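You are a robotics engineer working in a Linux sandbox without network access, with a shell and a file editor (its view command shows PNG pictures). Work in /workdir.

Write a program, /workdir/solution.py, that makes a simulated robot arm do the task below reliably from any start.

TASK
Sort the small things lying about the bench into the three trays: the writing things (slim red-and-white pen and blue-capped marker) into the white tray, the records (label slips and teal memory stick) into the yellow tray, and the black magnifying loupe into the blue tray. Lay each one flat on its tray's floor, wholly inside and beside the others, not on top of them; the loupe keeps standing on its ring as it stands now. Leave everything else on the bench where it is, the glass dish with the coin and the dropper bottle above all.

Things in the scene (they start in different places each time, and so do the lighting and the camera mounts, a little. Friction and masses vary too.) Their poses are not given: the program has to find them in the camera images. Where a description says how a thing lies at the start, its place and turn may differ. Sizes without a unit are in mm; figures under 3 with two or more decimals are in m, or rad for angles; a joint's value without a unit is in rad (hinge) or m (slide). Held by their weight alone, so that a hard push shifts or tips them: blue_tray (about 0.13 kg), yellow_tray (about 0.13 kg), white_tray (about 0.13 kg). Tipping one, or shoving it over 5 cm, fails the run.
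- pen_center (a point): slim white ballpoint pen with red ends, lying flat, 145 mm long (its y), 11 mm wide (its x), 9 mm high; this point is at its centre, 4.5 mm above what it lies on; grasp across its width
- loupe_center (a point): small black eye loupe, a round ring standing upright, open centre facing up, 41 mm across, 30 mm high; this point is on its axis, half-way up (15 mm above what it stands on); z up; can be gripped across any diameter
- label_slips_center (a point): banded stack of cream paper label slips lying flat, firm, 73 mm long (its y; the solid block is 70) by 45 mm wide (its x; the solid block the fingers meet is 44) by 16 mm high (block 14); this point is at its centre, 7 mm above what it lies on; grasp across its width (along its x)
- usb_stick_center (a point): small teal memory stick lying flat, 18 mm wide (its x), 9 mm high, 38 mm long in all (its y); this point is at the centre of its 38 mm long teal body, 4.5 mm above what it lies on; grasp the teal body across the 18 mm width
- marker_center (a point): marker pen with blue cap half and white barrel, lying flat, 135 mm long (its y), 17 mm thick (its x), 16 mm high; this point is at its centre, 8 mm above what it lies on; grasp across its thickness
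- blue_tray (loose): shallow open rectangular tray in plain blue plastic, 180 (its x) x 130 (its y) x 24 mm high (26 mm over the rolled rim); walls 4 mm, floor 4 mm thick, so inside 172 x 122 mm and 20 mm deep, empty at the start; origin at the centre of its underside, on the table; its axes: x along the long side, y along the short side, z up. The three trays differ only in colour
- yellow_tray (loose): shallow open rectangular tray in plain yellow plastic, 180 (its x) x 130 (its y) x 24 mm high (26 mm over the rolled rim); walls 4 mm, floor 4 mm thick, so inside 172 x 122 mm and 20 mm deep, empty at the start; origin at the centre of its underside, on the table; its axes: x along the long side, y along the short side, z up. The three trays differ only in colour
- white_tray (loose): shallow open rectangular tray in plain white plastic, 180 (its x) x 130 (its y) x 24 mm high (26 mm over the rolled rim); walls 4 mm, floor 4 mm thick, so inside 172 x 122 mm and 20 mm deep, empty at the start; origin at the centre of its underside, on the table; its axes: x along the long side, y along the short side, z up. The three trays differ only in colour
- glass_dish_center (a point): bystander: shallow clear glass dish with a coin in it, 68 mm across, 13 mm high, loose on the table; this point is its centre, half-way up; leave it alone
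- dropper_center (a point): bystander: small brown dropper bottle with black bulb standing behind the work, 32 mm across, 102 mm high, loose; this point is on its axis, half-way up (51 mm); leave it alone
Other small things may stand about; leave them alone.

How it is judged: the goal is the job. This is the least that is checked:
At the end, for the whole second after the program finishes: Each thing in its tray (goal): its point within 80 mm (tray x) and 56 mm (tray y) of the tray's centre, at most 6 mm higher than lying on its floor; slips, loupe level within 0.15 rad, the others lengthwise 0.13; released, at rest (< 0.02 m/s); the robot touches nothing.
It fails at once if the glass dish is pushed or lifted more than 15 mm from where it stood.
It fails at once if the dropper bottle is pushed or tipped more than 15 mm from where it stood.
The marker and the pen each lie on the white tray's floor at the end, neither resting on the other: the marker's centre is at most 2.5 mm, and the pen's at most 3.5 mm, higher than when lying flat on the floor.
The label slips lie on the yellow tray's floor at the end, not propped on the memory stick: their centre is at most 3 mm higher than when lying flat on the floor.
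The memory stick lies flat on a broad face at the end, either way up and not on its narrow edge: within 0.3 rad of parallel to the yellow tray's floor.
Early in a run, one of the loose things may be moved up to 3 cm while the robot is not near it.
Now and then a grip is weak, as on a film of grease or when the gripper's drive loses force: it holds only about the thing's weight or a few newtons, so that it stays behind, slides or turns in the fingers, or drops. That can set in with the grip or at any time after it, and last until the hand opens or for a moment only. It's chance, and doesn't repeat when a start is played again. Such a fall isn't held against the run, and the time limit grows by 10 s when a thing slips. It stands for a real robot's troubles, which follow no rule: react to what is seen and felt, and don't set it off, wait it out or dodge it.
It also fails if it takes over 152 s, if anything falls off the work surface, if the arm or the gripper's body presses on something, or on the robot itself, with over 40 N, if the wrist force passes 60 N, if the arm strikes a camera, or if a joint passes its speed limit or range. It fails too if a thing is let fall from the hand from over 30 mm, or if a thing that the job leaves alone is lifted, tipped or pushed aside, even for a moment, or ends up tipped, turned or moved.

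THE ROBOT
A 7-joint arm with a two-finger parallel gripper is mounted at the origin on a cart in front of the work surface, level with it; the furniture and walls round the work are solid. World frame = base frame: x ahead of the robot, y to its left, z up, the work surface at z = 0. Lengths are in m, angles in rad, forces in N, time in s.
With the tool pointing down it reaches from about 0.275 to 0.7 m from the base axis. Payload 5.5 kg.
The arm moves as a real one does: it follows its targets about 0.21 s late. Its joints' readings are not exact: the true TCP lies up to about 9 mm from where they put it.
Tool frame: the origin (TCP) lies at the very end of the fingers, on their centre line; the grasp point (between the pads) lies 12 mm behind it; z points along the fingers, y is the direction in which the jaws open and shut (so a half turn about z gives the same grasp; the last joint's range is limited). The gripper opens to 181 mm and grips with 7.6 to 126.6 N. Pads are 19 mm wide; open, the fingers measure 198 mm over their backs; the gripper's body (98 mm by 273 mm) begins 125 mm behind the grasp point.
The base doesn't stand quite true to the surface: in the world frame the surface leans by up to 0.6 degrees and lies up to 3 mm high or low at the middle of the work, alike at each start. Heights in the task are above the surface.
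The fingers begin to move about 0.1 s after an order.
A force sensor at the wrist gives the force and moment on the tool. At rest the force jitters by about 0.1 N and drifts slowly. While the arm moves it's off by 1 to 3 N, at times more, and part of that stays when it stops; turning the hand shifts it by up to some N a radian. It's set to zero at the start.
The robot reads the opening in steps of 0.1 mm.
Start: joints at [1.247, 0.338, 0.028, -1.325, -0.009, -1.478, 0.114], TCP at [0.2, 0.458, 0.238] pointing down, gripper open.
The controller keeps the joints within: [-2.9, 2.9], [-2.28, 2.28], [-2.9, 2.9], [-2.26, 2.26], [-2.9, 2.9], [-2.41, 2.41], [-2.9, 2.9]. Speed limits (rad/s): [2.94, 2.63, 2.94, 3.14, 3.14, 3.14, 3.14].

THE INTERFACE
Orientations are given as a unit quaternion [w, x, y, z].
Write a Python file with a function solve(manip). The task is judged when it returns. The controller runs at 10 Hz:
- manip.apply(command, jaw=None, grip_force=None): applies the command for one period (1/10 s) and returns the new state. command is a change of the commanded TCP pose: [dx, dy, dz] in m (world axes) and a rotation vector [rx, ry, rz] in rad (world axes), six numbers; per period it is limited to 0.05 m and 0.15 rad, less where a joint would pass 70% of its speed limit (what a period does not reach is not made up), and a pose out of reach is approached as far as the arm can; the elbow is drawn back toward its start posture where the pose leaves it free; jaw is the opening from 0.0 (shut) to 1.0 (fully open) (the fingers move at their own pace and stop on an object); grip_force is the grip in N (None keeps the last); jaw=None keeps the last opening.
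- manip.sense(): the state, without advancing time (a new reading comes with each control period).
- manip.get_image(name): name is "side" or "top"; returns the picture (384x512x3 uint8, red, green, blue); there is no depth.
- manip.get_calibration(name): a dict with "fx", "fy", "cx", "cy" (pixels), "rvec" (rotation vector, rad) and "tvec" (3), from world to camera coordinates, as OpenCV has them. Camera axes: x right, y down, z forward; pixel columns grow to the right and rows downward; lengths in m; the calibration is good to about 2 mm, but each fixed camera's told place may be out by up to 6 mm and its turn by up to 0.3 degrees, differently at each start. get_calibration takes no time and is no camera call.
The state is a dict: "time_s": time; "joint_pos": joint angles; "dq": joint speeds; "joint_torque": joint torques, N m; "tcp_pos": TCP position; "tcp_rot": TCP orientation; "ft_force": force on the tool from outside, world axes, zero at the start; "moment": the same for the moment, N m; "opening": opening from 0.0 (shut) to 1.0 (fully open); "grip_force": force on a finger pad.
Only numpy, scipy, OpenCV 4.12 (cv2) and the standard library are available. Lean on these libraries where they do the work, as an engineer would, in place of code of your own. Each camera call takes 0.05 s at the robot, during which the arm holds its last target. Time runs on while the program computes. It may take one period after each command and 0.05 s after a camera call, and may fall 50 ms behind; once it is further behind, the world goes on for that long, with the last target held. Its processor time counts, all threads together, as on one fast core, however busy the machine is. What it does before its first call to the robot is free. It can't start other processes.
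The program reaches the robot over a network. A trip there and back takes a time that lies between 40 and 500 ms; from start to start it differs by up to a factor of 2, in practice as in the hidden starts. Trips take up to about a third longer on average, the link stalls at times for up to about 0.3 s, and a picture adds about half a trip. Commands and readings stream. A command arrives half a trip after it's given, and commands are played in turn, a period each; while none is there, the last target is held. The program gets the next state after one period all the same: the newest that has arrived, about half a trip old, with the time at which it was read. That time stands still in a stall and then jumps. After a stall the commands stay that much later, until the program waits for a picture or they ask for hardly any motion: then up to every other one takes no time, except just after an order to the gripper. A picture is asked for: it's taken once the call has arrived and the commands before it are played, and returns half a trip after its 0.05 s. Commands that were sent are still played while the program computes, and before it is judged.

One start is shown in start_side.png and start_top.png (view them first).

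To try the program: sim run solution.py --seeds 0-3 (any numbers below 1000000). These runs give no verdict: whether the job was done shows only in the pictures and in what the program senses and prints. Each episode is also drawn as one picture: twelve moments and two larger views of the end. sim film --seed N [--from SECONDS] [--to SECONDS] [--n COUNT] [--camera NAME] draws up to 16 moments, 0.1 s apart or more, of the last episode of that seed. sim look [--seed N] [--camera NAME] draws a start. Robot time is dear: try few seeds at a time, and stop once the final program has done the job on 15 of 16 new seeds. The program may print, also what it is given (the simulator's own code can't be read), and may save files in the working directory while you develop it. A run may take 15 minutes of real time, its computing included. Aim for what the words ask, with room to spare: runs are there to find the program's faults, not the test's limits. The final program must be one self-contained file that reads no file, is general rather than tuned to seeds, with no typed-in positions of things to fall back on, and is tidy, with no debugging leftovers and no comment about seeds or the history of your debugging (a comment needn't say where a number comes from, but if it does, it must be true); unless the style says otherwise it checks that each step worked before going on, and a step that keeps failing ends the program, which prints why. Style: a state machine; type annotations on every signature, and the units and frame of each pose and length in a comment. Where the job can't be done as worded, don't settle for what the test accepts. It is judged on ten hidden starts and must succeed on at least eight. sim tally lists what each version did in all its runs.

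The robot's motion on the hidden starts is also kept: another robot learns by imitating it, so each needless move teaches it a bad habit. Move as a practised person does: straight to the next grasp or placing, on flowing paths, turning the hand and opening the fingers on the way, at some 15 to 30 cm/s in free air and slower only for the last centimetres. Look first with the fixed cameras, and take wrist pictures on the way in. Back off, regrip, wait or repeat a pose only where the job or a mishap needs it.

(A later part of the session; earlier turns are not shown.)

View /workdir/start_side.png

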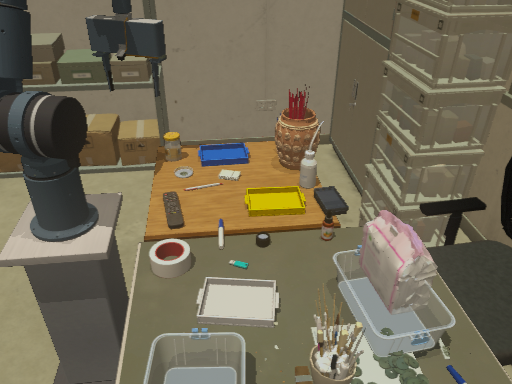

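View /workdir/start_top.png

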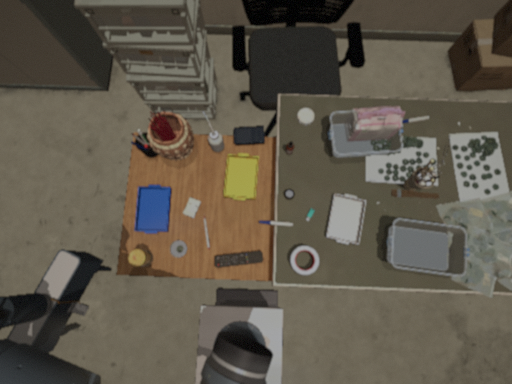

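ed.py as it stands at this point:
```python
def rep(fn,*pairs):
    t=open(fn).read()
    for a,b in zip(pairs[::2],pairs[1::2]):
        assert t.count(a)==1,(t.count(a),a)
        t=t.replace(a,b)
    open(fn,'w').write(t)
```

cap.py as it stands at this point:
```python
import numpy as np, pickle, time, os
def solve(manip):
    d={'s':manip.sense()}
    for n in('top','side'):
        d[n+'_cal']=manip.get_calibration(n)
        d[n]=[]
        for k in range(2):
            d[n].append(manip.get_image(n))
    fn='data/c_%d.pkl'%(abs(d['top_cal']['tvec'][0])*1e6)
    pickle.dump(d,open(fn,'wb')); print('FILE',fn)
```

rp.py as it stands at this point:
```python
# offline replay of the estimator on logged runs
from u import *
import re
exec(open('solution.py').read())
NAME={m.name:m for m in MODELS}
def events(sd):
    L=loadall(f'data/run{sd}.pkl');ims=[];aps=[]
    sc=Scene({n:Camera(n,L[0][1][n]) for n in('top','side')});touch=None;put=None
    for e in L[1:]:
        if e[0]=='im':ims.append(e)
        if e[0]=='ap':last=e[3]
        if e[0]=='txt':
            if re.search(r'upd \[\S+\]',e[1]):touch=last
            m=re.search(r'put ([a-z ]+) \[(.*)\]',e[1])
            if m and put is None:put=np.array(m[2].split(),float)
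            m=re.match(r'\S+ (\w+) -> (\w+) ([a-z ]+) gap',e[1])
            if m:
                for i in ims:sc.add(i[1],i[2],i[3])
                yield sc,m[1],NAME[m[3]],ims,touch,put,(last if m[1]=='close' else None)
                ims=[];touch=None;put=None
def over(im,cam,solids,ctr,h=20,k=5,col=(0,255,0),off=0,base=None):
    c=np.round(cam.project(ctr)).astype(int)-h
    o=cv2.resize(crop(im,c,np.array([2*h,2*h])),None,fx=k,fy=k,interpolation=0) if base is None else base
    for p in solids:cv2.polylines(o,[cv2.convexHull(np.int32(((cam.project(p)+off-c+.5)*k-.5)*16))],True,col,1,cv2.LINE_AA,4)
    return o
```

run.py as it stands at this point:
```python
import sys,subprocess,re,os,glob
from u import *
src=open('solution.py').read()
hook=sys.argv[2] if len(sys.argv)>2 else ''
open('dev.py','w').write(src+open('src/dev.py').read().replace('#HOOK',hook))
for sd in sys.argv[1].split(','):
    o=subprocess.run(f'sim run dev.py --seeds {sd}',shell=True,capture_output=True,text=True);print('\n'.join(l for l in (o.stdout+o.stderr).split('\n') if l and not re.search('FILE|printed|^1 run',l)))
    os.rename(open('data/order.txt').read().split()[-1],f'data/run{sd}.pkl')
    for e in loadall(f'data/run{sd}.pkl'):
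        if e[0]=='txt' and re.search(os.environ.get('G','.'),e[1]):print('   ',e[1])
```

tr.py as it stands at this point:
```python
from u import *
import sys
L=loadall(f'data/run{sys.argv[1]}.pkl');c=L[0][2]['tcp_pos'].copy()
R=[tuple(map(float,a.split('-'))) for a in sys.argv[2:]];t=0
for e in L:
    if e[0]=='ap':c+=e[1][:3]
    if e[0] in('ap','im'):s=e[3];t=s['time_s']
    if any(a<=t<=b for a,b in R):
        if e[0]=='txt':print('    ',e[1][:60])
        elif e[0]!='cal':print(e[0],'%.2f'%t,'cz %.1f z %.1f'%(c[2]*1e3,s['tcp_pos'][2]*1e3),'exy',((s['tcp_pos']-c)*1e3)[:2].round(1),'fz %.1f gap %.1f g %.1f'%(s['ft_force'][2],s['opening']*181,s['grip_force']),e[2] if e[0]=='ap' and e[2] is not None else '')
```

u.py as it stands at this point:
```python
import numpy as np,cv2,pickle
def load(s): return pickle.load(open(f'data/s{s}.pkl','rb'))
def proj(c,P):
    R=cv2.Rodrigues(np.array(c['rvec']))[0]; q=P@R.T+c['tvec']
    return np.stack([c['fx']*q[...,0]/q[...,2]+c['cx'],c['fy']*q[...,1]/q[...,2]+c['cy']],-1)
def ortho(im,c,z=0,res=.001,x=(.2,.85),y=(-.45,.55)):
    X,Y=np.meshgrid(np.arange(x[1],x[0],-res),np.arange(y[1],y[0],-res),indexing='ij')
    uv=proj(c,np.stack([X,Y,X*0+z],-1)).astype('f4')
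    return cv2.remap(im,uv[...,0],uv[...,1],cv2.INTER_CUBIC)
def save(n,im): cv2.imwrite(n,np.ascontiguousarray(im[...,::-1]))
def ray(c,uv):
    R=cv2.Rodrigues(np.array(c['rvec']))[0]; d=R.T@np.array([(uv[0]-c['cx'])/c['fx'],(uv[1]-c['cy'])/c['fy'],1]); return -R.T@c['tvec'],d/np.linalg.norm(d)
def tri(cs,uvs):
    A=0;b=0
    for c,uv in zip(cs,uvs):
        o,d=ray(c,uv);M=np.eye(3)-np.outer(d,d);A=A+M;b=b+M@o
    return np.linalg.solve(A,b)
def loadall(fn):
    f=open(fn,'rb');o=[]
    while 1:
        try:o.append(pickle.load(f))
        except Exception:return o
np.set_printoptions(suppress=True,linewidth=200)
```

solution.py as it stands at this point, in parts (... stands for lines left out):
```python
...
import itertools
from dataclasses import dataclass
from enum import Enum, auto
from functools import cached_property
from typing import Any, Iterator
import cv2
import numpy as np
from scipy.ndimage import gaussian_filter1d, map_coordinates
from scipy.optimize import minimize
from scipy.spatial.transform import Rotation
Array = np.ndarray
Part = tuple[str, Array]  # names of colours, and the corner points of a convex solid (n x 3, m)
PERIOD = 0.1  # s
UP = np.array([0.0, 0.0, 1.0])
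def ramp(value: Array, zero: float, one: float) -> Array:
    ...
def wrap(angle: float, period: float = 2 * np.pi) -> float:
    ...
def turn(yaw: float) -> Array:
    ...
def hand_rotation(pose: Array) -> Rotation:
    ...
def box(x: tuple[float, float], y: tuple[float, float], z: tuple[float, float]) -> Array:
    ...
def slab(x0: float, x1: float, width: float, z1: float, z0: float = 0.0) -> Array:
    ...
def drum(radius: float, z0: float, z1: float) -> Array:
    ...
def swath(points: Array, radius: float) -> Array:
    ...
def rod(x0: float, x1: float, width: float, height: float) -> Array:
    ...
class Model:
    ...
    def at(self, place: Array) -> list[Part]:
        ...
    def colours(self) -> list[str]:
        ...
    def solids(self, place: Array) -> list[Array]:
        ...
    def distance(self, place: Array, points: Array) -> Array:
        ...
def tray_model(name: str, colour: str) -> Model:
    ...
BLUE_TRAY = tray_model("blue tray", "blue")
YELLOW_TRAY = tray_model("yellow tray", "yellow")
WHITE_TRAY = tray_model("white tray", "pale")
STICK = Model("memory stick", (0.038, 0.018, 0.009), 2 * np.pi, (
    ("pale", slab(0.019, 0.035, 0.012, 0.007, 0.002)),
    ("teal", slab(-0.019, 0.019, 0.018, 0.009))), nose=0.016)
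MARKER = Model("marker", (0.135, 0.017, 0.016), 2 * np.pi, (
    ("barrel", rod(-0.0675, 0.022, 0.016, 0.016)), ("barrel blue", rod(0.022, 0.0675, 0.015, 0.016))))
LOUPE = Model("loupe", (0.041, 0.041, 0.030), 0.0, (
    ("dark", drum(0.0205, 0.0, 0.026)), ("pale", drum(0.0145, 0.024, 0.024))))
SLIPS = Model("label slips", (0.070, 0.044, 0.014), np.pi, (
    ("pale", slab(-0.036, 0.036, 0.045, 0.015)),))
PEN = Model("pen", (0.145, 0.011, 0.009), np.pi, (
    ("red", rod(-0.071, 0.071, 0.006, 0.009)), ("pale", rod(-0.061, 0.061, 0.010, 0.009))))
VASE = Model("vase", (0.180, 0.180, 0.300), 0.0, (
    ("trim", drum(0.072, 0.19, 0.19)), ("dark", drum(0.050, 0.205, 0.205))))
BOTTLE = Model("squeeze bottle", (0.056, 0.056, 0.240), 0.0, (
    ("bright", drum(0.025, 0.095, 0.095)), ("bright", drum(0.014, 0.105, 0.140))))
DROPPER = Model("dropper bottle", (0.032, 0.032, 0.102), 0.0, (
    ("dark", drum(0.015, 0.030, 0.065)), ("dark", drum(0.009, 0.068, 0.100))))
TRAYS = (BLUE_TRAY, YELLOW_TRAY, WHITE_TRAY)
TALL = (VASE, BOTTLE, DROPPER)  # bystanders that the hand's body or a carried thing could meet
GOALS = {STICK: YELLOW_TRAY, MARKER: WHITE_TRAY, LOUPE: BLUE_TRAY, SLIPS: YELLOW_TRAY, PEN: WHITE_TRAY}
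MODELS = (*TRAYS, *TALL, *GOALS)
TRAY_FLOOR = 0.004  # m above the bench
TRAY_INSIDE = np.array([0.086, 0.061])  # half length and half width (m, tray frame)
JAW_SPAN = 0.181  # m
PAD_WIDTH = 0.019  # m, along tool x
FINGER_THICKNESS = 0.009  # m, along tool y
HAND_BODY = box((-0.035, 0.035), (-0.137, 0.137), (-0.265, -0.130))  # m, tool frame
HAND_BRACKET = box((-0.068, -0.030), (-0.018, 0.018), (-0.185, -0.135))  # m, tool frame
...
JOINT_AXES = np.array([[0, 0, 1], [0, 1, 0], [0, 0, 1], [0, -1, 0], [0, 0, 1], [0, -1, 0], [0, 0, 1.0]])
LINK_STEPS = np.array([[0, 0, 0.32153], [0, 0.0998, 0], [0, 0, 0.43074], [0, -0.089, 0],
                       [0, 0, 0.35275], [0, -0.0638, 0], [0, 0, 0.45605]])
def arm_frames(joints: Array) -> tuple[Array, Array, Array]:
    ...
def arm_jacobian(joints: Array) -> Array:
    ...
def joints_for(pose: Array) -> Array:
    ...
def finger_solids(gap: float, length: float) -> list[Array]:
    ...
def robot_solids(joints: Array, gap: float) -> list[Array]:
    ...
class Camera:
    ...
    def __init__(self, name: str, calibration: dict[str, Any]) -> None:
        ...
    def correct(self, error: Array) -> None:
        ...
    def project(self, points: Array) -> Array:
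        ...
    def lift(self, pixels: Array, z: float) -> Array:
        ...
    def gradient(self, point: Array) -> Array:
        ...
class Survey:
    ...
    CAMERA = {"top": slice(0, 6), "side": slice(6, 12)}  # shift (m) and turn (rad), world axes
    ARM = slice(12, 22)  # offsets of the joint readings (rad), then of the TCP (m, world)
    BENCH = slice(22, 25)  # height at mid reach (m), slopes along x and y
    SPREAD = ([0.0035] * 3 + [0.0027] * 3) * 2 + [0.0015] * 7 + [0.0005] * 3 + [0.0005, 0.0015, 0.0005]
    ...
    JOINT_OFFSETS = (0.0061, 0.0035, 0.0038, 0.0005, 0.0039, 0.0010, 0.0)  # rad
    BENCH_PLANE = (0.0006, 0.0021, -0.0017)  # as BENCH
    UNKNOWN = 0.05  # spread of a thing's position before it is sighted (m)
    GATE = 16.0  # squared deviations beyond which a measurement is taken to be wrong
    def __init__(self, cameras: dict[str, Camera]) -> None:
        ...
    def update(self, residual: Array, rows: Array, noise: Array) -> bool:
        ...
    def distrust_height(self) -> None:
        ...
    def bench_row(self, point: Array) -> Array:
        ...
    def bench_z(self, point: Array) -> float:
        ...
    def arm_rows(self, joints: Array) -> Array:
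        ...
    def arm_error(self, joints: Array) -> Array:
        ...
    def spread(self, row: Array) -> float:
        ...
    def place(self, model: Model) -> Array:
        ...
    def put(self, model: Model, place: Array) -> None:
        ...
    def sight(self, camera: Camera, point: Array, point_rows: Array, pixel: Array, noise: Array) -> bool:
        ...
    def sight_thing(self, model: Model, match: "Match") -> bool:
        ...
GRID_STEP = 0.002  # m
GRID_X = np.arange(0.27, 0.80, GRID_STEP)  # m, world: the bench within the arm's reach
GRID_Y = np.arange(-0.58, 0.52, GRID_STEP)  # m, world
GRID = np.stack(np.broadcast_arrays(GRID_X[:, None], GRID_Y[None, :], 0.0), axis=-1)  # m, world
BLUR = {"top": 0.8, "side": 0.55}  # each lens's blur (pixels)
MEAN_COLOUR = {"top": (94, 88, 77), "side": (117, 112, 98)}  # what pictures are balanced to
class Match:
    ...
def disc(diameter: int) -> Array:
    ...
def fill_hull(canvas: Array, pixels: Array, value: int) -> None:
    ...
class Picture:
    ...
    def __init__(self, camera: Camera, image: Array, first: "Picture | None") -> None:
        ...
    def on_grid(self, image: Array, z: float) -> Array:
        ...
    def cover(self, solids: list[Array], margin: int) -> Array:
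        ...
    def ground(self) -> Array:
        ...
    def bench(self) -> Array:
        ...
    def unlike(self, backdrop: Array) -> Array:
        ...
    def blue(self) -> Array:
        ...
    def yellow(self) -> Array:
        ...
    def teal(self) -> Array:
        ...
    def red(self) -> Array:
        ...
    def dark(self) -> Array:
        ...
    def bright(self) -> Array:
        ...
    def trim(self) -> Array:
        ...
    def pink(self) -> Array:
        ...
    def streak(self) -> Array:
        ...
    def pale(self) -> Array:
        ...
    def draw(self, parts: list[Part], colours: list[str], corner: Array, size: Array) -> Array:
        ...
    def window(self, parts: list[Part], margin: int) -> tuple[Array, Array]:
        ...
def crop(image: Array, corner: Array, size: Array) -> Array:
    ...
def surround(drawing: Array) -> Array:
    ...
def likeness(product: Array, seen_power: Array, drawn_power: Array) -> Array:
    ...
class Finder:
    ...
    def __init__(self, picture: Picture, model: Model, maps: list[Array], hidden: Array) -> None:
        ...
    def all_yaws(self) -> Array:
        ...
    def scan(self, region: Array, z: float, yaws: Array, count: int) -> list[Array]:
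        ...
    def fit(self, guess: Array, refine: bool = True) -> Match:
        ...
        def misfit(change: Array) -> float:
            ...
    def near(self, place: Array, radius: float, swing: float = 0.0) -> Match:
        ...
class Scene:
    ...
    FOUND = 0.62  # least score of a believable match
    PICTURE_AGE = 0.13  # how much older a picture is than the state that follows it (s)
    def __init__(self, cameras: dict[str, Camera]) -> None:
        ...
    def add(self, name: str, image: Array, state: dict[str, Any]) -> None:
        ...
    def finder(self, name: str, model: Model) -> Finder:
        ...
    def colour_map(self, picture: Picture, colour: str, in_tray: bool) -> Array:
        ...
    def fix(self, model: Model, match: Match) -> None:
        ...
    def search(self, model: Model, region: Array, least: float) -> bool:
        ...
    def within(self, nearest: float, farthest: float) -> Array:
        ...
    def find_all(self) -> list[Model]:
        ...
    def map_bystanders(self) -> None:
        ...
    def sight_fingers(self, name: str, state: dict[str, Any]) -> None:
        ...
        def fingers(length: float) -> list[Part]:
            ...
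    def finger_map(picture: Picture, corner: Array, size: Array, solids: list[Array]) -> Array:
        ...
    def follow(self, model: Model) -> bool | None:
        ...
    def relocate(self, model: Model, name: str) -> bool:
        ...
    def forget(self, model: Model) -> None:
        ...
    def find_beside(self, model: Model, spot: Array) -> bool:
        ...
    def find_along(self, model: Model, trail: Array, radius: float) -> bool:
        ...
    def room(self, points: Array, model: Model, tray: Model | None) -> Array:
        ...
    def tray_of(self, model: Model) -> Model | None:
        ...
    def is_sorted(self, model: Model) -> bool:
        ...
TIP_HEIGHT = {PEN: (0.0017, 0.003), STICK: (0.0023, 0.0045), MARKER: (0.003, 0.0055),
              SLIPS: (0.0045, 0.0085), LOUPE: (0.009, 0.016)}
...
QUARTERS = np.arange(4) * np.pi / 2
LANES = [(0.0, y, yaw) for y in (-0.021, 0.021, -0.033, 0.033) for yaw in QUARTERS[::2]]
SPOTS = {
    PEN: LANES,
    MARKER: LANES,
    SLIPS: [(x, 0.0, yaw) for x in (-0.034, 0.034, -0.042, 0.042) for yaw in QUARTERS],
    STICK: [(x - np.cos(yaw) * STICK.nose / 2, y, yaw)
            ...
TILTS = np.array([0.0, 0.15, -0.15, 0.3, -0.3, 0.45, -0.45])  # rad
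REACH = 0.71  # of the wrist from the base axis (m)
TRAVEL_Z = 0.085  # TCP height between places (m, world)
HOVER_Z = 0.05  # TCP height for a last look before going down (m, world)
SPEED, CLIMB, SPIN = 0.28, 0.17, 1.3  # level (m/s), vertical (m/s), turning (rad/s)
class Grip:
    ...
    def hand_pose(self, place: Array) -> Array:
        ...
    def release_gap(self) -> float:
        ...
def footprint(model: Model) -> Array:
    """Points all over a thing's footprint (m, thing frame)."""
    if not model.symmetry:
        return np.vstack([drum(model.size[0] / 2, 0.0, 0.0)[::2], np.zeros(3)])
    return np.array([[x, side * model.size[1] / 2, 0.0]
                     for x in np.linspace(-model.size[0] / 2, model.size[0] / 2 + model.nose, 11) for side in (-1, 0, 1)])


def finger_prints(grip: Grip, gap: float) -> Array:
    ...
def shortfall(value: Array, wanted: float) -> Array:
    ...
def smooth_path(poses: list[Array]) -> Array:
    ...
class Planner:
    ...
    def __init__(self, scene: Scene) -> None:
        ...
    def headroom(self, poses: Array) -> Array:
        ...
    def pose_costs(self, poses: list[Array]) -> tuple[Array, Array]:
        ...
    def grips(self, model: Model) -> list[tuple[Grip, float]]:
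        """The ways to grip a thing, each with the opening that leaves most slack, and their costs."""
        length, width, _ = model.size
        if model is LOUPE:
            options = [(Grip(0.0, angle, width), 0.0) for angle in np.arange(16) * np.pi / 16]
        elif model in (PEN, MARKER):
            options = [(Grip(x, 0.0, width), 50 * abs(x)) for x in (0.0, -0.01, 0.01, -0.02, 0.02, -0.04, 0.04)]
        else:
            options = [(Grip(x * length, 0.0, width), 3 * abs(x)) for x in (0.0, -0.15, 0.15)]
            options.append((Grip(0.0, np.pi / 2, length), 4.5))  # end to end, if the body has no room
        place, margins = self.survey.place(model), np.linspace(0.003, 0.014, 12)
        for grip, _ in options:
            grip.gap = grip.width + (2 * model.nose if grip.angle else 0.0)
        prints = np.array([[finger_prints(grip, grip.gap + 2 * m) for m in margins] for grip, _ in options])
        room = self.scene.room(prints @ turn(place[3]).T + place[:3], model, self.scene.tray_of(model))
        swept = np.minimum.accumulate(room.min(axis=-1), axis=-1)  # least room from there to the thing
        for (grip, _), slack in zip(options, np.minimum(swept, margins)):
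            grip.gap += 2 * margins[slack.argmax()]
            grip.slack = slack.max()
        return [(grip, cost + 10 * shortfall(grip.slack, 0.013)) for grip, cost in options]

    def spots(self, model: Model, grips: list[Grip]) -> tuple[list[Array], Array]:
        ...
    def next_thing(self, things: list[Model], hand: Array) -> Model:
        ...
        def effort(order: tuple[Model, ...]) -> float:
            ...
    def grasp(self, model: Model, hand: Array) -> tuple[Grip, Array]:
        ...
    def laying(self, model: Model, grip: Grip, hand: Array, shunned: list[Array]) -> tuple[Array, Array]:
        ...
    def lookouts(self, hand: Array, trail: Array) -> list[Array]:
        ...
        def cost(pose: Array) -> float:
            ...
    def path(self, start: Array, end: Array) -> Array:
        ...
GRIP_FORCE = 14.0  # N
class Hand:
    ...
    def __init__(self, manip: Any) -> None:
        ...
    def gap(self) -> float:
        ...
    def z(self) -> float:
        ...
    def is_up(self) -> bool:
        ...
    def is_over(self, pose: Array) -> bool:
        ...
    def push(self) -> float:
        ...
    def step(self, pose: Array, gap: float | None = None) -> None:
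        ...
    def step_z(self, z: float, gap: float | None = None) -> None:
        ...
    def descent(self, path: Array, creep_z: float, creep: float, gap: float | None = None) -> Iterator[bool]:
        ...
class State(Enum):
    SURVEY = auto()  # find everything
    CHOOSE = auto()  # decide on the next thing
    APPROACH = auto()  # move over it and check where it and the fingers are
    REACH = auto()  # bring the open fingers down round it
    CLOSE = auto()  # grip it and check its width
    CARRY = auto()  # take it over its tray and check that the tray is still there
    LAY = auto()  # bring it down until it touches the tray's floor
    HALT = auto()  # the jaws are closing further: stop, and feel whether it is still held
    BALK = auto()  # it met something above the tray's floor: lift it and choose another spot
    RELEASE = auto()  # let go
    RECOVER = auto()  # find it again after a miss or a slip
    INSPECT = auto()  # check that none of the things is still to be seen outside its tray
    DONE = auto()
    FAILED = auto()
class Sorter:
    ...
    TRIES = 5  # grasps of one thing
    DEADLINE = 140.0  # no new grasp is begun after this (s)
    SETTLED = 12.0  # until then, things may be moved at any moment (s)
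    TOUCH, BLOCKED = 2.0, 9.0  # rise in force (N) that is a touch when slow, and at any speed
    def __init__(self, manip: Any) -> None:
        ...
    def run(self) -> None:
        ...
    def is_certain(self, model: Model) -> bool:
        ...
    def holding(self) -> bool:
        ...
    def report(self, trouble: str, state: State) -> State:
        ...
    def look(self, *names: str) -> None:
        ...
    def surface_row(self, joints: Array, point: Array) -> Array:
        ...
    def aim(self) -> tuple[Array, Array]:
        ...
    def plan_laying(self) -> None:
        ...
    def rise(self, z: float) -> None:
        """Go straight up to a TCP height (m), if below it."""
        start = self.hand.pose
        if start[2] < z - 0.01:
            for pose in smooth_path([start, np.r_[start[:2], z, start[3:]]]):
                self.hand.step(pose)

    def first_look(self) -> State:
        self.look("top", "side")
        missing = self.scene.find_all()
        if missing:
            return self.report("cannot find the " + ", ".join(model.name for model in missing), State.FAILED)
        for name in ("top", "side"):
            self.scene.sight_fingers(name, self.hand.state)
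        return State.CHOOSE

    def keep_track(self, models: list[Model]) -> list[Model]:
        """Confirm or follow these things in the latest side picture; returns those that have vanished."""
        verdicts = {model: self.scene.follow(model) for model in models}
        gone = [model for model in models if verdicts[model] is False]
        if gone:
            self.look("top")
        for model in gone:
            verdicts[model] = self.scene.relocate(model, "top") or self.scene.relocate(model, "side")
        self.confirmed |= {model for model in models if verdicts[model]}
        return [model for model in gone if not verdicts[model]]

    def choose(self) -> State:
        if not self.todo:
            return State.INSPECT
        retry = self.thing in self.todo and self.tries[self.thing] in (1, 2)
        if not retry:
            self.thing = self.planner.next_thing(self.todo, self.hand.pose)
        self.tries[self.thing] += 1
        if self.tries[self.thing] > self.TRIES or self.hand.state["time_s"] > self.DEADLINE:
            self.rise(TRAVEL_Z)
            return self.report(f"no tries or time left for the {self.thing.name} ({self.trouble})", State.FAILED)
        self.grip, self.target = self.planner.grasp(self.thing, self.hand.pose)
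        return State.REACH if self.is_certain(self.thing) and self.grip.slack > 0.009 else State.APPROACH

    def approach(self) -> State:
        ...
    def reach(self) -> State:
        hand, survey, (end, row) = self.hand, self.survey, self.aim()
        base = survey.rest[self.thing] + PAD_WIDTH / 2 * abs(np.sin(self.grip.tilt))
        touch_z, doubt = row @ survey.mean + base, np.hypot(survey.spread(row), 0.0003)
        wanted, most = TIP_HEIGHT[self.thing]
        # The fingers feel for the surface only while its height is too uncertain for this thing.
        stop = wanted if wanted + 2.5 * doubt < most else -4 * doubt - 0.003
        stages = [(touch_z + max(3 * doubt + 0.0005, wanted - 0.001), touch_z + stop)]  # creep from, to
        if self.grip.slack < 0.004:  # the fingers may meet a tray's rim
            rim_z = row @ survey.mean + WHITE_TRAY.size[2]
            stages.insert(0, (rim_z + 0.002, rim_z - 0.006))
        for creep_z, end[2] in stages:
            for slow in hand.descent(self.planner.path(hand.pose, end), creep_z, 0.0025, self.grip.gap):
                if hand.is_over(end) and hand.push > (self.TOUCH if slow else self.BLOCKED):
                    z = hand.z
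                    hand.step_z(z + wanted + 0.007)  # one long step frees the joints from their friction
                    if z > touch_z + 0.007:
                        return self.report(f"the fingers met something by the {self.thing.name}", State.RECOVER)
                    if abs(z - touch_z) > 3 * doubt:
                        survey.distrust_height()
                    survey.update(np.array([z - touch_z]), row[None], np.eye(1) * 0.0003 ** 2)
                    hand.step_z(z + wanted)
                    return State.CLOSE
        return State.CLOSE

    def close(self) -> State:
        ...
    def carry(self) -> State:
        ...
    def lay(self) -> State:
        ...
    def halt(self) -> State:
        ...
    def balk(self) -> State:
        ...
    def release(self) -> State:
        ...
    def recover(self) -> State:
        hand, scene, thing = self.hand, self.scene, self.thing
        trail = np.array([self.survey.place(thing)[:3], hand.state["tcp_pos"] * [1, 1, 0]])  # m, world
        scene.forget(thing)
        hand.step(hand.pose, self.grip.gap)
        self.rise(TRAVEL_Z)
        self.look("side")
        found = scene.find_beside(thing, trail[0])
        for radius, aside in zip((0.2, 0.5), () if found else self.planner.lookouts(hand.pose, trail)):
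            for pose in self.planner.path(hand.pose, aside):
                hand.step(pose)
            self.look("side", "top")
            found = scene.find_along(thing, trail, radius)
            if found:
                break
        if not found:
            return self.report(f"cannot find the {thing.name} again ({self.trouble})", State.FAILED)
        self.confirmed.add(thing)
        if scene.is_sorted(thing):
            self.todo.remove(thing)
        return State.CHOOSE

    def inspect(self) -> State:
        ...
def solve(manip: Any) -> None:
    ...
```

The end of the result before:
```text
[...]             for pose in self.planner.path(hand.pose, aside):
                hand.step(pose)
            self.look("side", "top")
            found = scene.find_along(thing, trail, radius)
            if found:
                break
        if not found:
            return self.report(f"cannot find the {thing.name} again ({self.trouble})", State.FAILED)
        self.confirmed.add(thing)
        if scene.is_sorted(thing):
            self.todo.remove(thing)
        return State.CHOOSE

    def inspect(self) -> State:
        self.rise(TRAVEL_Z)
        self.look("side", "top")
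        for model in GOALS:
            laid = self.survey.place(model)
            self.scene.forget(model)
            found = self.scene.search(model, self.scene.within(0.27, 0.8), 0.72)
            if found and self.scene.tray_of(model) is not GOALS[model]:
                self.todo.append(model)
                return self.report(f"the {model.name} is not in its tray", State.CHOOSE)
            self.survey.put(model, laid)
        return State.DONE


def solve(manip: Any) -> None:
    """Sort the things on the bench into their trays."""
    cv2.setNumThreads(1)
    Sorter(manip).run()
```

```bash
cd /workdir; python3 - <<'E'
from ed import rep
rep('solution.py','''        for creep_z, end[2] in stages:
''','''        for creep_z, end_z in stages:
            end[2] = end_z
''','# creep from, to','# creep from, to (m)',
'''        found = scene.find_beside(thing, trail[0])
        for radius, aside in zip((0.2, 0.5), () if found else self.planner.lookouts(hand.pose, trail)):
            for pose in self.planner.path(hand.pose, aside):
                hand.step(pose)
            self.look("side", "top")
            found = scene.find_along(thing, trail, radius)
            if found:
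                break
        if not found:
''','''        if not (scene.find_beside(thing, trail[0]) or self.find_from_above(trail)):
''','''    def first_look(self) -> State:
        self.look("top", "side")
        missing = self.scene.find_all()
        if missing:
            return self.report("cannot find the " + ", ".join(model.name for model in missing), State.FAILED)
        for name in ("top", "side"):
            self.scene.sight_fingers(name, self.hand.state)
        return State.CHOOSE

''','''    def find_from_above(self, trail: Array) -> bool:
        """Move out of the top camera's view and look for the thing lost along a trail (m, world)."""
        for radius, aside in zip((0.2, 0.5), self.planner.lookouts(self.hand.pose, trail)):
            for pose in self.planner.path(self.hand.pose, aside):
                self.hand.step(pose)
            self.look("side", "top")
            if self.scene.find_along(self.thing, trail, radius):
                return True
        return False

''','''    def choose(self)''','''    def first_look(self) -> State:
        self.look("top", "side")
        missing = self.scene.find_all()
        if missing:
            return self.report("cannot find the " + ", ".join(model.name for model in missing), State.FAILED)
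        for name in ("top", "side"):
            self.scene.sight_fingers(name, self.hand.state)
        return State.CHOOSE

    def choose(self)''',
'''            options.append((Grip(0.0, np.pi / 2, length), 4.5))  # end to end, if the body has no room''','''            options.append((Grip(0.0, np.pi / 2, length), 4.5))  # end to end, if the body has no room''')
E
awk 'length>120' solution.py
```

```text
                     for x in np.linspace(-model.size[0] / 2, model.size[0] / 2 + model.nose, 11) for side in (-1, 0, 1)])
```

```bash
cd /workdir; python3 - <<'E'
from ed import rep
rep('solution.py','''    return np.array([[x, side * model.size[1] / 2, 0.0]
                     for x in np.linspace(-model.size[0] / 2, model.size[0] / 2 + model.nose, 11) for side in (-1, 0, 1)])''',
'''    along = np.linspace(-model.size[0] / 2, model.size[0] / 2 + model.nose, 11)
    return np.array([[x, side * model.size[1] / 2, 0.0] for x in along for side in (-1, 0, 1)])''')
E
cat > ends.py <<'E'
import cv2,sys,glob,os,numpy as np
rows=[]
for s in sys.argv[1:]:
    im=cv2.imread(max(glob.glob(f'pics/film_*_{s}.png'),key=os.path.getmtime))
    top=cv2.resize(im[810:1010,130:470],None,fx=1.9,fy=1.9,interpolation=2);side=im[675:,600:]
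    a=cv2.resize(side[140:400,150:450],(438,380),interpolation=2)
    d=cv2.convertScaleAbs(cv2.absdiff(im[:225,:300],im[450:675,900:]),alpha=3);d=cv2.resize(d[55:205,70:243],(438,380),interpolation=2)
    r=np.hstack([top,a,d]);cv2.putText(r,s,(4,24),0,.8,(0,0,255),2);rows.append(r)
cv2.imwrite('m.png',np.vstack(rows))
E
sim run solution.py --seeds 100-103 | grep -v 'drawn\|printed'; python3 ends.py 100 101 102 103
```

View /workdir/m.png

```text
seed 100: ran (49.18 s, 1.2 s of it while the program computed)
  peaks (forces smoothed over 0.04 s; joint_speed as a share of its limit): {'wrist_N': 36.29, 'joint_speed': 0.48}
    31.1 s: the loupe slipped out
    All five things are in their trays.
seed 101: ran (45.33 s, 0.92 s of it while the program computed)
  peaks (forces smoothed over 0.04 s; joint_speed as a share of its limit): {'wrist_N': 28.39, 'joint_speed': 0.56}
    All five things are in their trays.
seed 102: ran (42.93 s, 1.41 s of it while the program computed)
  peaks (forces smoothed over 0.04 s; joint_speed as a share of its limit): {'wrist_N': 36.81, 'joint_speed': 0.52}
    All five things are in their trays.
seed 103: ran (42.98 s, 1.05 s of it while the program computed)
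  peaks (forces smoothed over 0.04 s; joint_speed as a share of its limit): {'wrist_N': 26.32, 'joint_speed': 0.51}
    All five things are in their trays.
4 run
```

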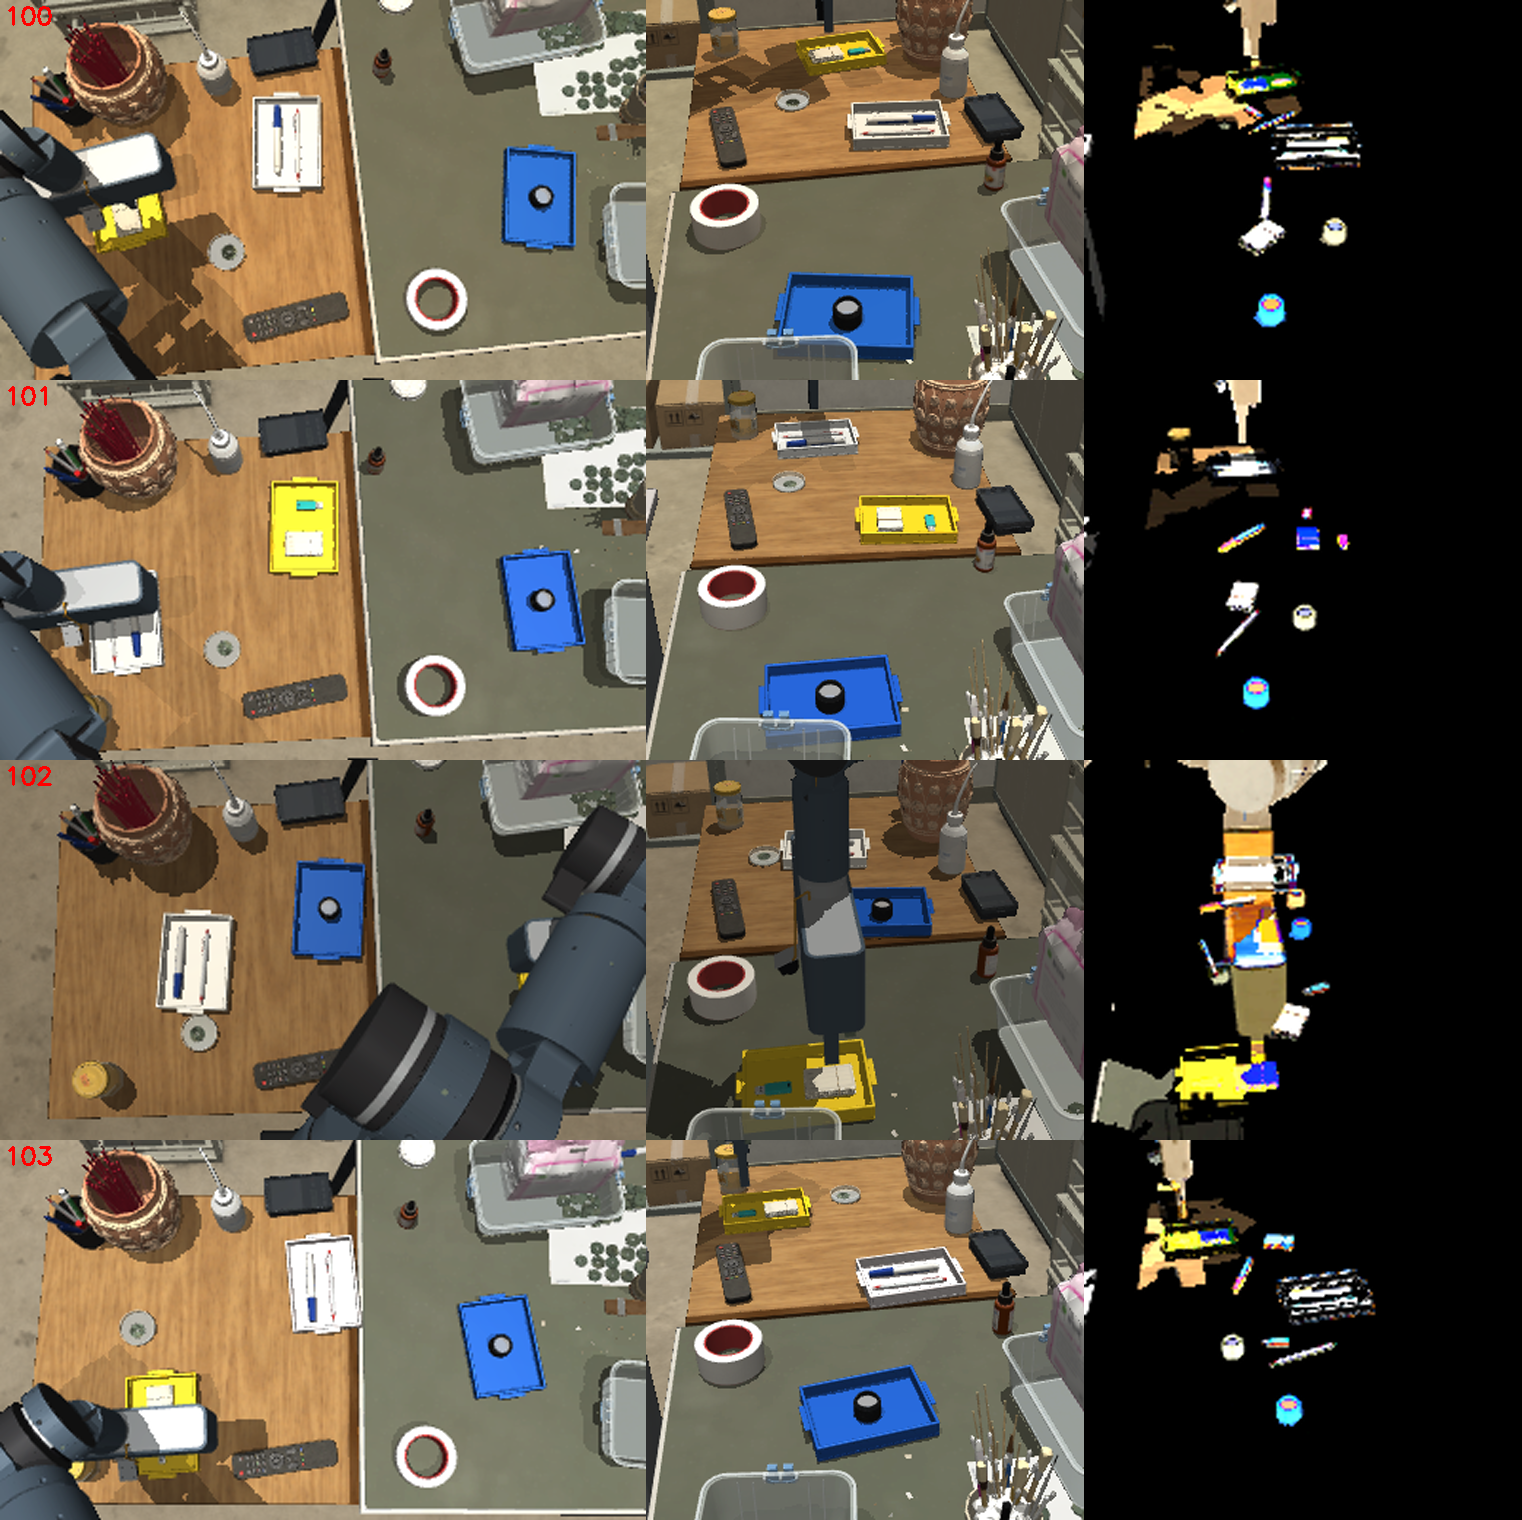

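```bash
cd /workdir; sim run solution.py --seeds 104-107 | grep -v 'drawn\|printed'; python3 ends.py 104 105 106 107
```

View /workdir/m.png

```text
seed 104: ran (44.57 s, 1.14 s of it while the program computed)
  peaks (forces smoothed over 0.04 s; joint_speed as a share of its limit): {'wrist_N': 26.79, 'joint_speed': 0.45}
    All five things are in their trays.
seed 105: ran (18.52 s, 0.6 s of it while the program computed)
  peaks (forces smoothed over 0.04 s; joint_speed as a share of its limit): {'wrist_N': 51.44, 'joint_speed': 0.57}
    4.8 s: the jaws closed to 67 mm on the label slips
    9.7 s: the fingers met something by the label slips
    Stopped: cannot find the label slips again (the fingers met something by the label slips).
seed 106: ran (45.68 s, 0.82 s of it while the program computed)
  peaks (forces smoothed over 0.04 s; joint_speed as a share of its limit): {'wrist_N': 46.4, 'joint_speed': 0.46}
    All five things are in their trays.
seed 107: ran (47.2 s, 1.05 s of it while the program computed)
  peaks (forces smoothed over 0.04 s; joint_speed as a share of its limit): {'wrist_N': 32.65, 'joint_speed': 0.47}
    All five things are in their trays.
4 run
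```

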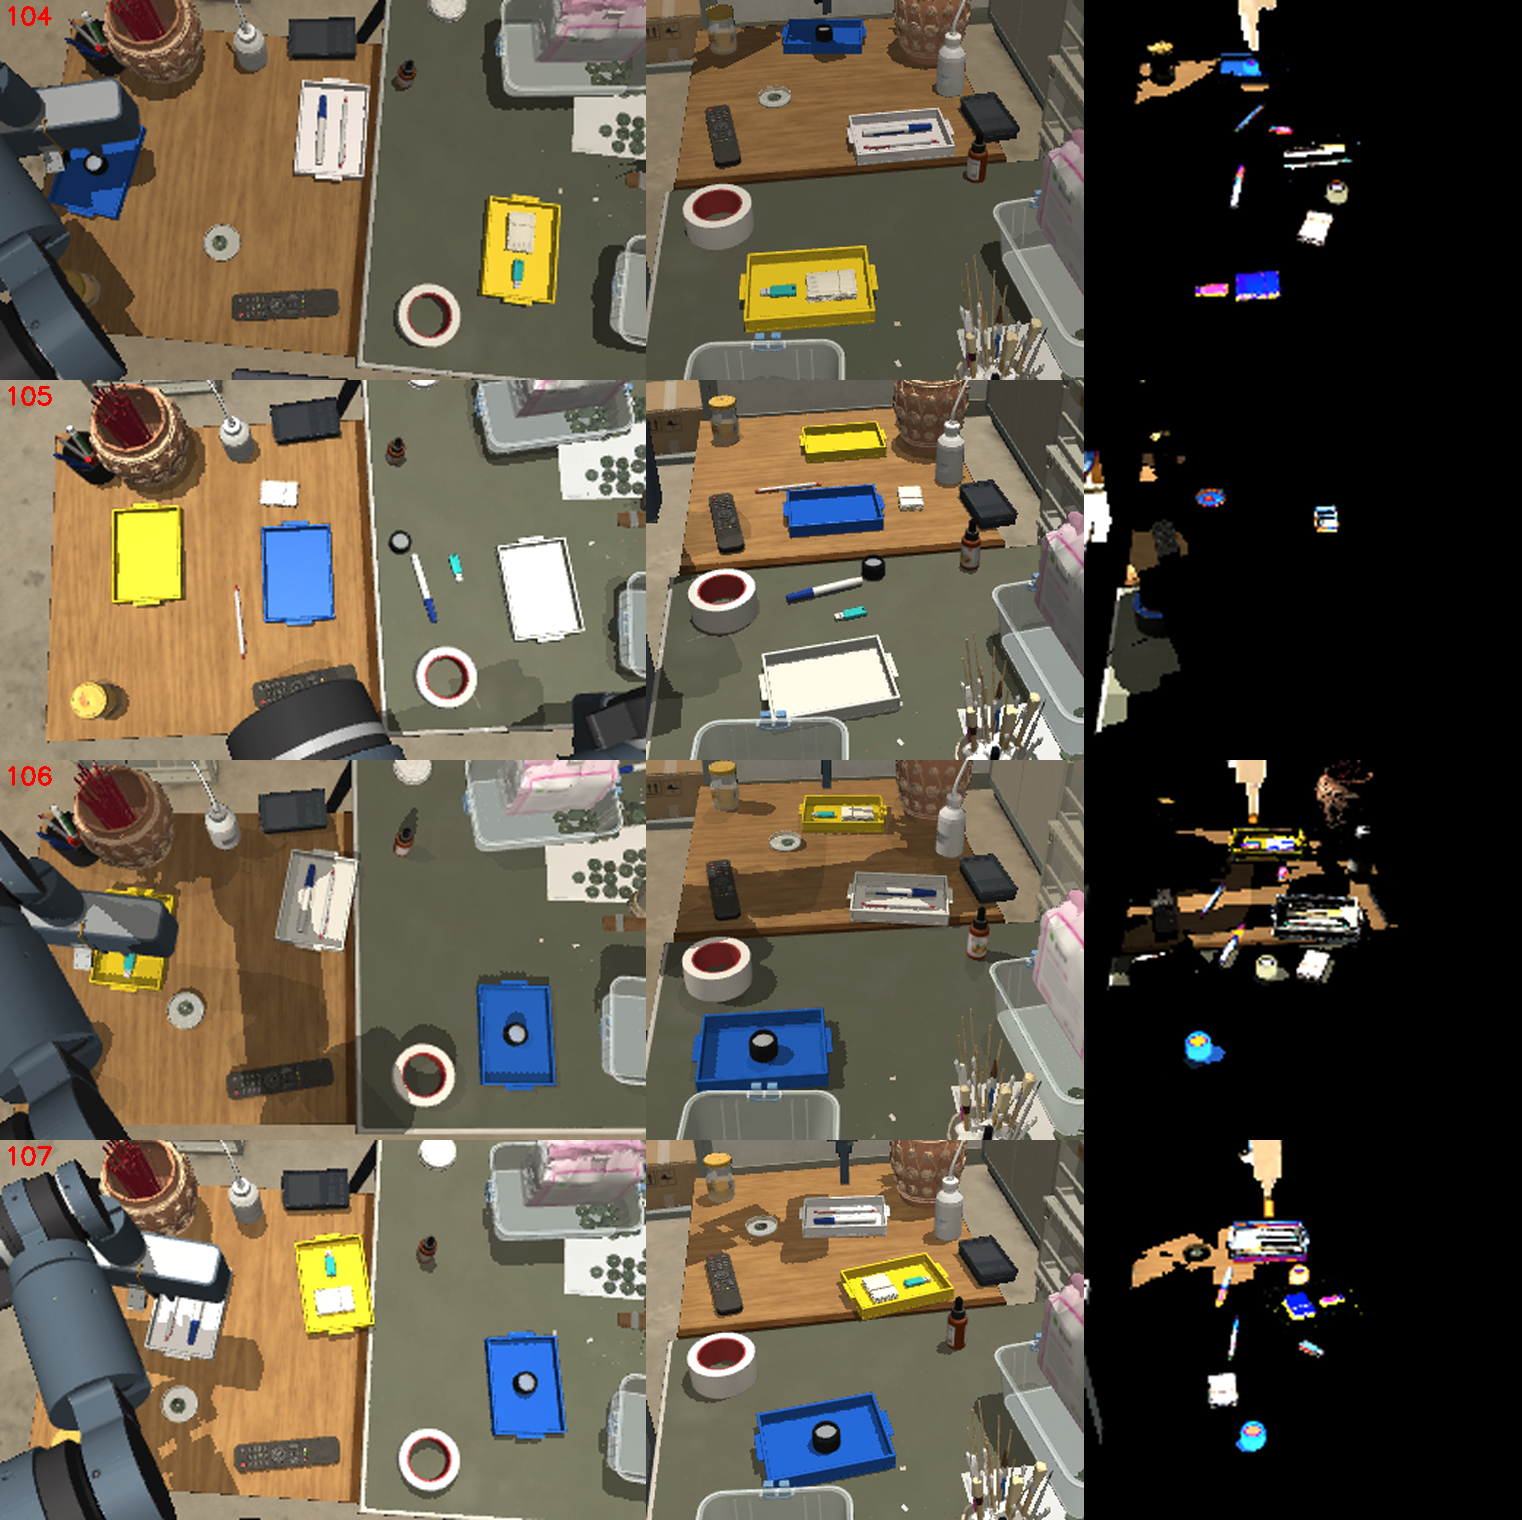

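```bash
cd /workdir; sed -i 's/range(2)/range(1)/' cap.py; (sim run cap.py --seeds 105-106; sim run cap.py --seeds 200-259) > o.txt; python3 - <<'E'
import re,os
t=open('o.txt').read()
for s,f in zip(re.findall(r'seed (\d+):',t),re.findall(r'FILE (\S+)',t)): os.rename(f,f'data/s{s}.pkl')
E
cat > t8.py <<'E'
from rp import *
from multiprocessing import Pool
cv2.setNumThreads(1)
def one(s):
    d=load(s);sc=Scene({n:Camera(n,d[n+'_cal']) for n in('top','side')});log={}
    for n in('top','side'): sc.add(n,d[n][0],d['s'])
    of=Finder.fit
    def fit(f,*a,**k):r=of(f,*a,**k);log.setdefault((f.model,f.camera.name),[]).append(r);return r
    Finder.fit=fit;miss=sc.find_all();Finder.fit=of;R={}
    for m in MODELS:
        if m in sc.survey.yaw:
            p=sc.survey.place(m);near=lambda x:np.linalg.norm(x.place[:2]-p[:2])<.03
            R[m.name]=(max([x.score for x in log[m,'top'] if near(x)]),max([x.score for x in log[m,'side'] if near(x)]+[0]),max([x.score for x in log[m,'top'] if not near(x) and x.seen>.6]+[0]),p[0],p[1],np.hypot(*p[:2]))
        else:R[m.name]=(0,)*6
    im=d['top'][0].copy();im[sc.fixtures,0]=200
    for m,col in zip(sc.survey.yaw,itertools.repeat(0)):
        col=(0,255,0) if m in GOALS else (0,255,255) if m in TRAYS else (255,0,255)
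        cv2.polylines(im,[cv2.convexHull(np.int32(sc.survey.cameras['top'].project(np.vstack(m.solids(sc.survey.place(m))))*16))],True,col,1,cv2.LINE_AA,4)
    u,v=(proj(d['top_cal'],np.array([.62,0,0]))).astype(int)
    return R,crop(im,np.array([u-135,v-82]),np.array([270,164]))
S=[*range(16),105,106,*range(200,260)]
with Pool(4) as P:O=P.map(one,S)
for m in MODELS:
    A=np.array([o[0][m.name] for o in O]);print(m.name,'min',A.min(0).round(2),'max',A.max(0).round(2),'worst margins',[(S[i],*A[i,:3].round(2).tolist()) for i in np.argsort(A[:,0]-A[:,2])[:3]])
    if m in(VASE,BOTTLE):print('   off',[(S[i],A[i].round(2)) for i in np.where(np.linalg.norm(A[:,3:5]-np.median(A[:,3:5],0),axis=1)>.02)[0]])
I=[o[1] for o in O][18:];save('m.png',np.vstack([np.hstack(I[i:i+6]) for i in range(0,60,6)]))
E
OMP_NUM_THREADS=1 python3 t8.py; G='upd \[\S+\]|!!!|FIX|GONE|close' python3 run.py 106; python3 tr.py 106 0-60 | awk '{for(i=1;i<NF;i++)if($i=="fz"&&$(i+1)>22)print}'
```

```text
blue tray min [ 0.93  0.81  0.    0.38 -0.46  0.55] max [0.97 0.97 0.89 0.68 0.4  0.72] worst margins [(258, 0.97, 0.97, 0.89), (200, 0.95, 0.96, 0.87), (244, 0.96, 0.97, 0.87)]
yellow tray min [ 0.95  0.86  0.    0.38 -0.48  0.53] max [0.97 0.97 0.9  0.68 0.42 0.72] worst margins [(203, 0.97, 0.97, 0.9), (218, 0.97, 0.93, 0.89), (15, 0.97, 0.89, 0.89)]
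white tray min [ 0.    0.    0.    0.   -0.67  0.  ] max [0.97 0.97 0.88 0.68 0.42 0.78] worst margins [(205, 0.0, 0.0, 0.0), (215, 0.95, 0.93, 0.88), (4, 0.93, 0.9, 0.85)]
vase min [0. 0. 0. 0. 0. 0.] max [0.74 0.68 0.67 0.8  0.32 0.86] worst margins [(205, 0.0, 0.0, 0.0), (210, 0.71, 0.0, 0.67), (11, 0.7, 0.56, 0.65)]
   off [(205, array([0., 0., 0., 0., 0., 0.]))]
squeeze bottle min [ 0.    0.    0.    0.   -0.28  0.  ] max [0.94 0.   0.9  0.81 0.2  0.82] worst margins [(205, 0.0, 0.0, 0.0), (209, 0.88, 0.0, 0.88), (213, 0.9, 0.0, 0.88)]
   off [(105, array([0.93, 0.  , 0.89, 0.69, 0.08, 0.69])), (205, array([0., 0., 0., 0., 0., 0.])), (213, array([ 0.9 ,  0.  ,  0.88,  0.66, -0.2 ,  0.69])), (228, array([ 0.9 ,  0.  ,  0.86,  0.64, -0.28,  0.7 ])), (254, array([0.91, 0.  , 0.87, 0.66, 0.2 , 0.69])), (259, array([0.92, 0.  , 0.9 , 0.67, 0.19, 0.69]))]
dropper bottle min [ 0.    0.    0.    0.   -0.23  0.  ] max [0.97 0.88 0.9  0.81 0.4  0.85] worst margins [(205, 0.0, 0.0, 0.0), (227, 0.82, 0.0, 0.82), (229, 0.84, 0.0, 0.84)]
memory stick min [ 0.    0.    0.    0.   -0.31  0.  ] max [0.95 0.94 0.   0.69 0.27 0.72] worst margins [(205, 0.0, 0.0, 0.0), (222, 0.77, 0.78, 0.0), (5, 0.78, 0.89, 0.0)]
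marker min [ 0.    0.    0.    0.   -0.21  0.  ] max [0.94 0.93 0.86 0.58 0.18 0.62] worst margins [(205, 0.0, 0.0, 0.0), (2, 0.92, 0.9, 0.86), (219, 0.78, 0.87, 0.72)]
loupe min [ 0.    0.    0.    0.   -0.33  0.  ] max [0.89 0.96 0.61 0.69 0.26 0.72] worst margins [(205, 0.0, 0.0, 0.0), (211, 0.79, 0.91, 0.61), (215, 0.73, 0.8, 0.0)]
label slips min [ 0.    0.    0.    0.   -0.33  0.  ] max [0.97 0.97 0.93 0.69 0.27 0.72] worst margins [(205, 0.0, 0.0, 0.0), (234, 0.96, 0.95, 0.93), (259, 0.81, 0.83, 0.77)]
pen min [ 0.    0.    0.    0.   -0.28  0.  ] max [0.97 0.93 0.9  0.63 0.24 0.67] worst margins [(205, 0.0, 0.0, 0.0), (106, 0.94, 0.86, 0.89), (245, 0.87, 0.91, 0.81)]
seed 106: ran (45.85 s, 1.12 s of it while the program computed)
  peaks (forces smoothed over 0.04 s; joint_speed as a share of its limit): {'wrist_N': 44.89, 'joint_speed': 0.47}
    All five things are in their trays.
seed 106 drawn, picture: /workdir/pics/film_106_106.png
    7.3   upd [-0.04] True 0.0003
    7.9 close -> CARRY pen gap 8.9 z 4.8 
    11.8   upd [-0.83] True 0.0012
    12.2   FIX label slips side [0.638, -0.226, 0.001, 1.147] 1.0 1.0
    15.2 close -> LAY loupe gap 39.3 z 13.2 
    18.4   upd [-0.73] True 0.0012
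    22.9 close -> LAY marker gap 15.1 z 5.3 
    26.3   upd [-0.36] True 0.0012
    30.0 close -> LAY label slips gap 44.9 z 9.4 
    34.2   upd [-0.16] True 0.0012
    38.2 close -> LAY memory stick gap 17.8 z 4.6 
    41.8   upd [-0.1] True 0.0012
    44.3   FIX loupe top [0.405, -0.409, 0.004, 0.0] 0.74 1.0
    44.5   FIX pen top [0.661, -0.071, 0.004, 2.975] 0.93 1.0
ap 7.38 cz 4.0 z 2.1 exy [-0.1  0.1] fz 26.4 gap 38.9 g 12.9 
ap 15.59 cz 33.7 z 13.1 exy [0.4 0.3] fz 22.9 gap 39.3 g 14.2 
ap 18.48 cz 20.6 z 16.4 exy [0.3 0.3] fz 22.5 gap 39.3 g 14.2 0.27781617033341033
ap 42.05 cz 12.4 z 7.1 exy [ 0. -0.] fz 23.5 gap 17.9 g 14.0 
ap 42.14 cz 12.4 z 6.6 exy [ 0.1 -0.1] fz 42.0 gap 17.9 g 24.9 
ap 42.23 cz 12.4 z 6.6 exy [ 0.1 -0.1] fz 44.6 gap 17.9 g 25.5
```

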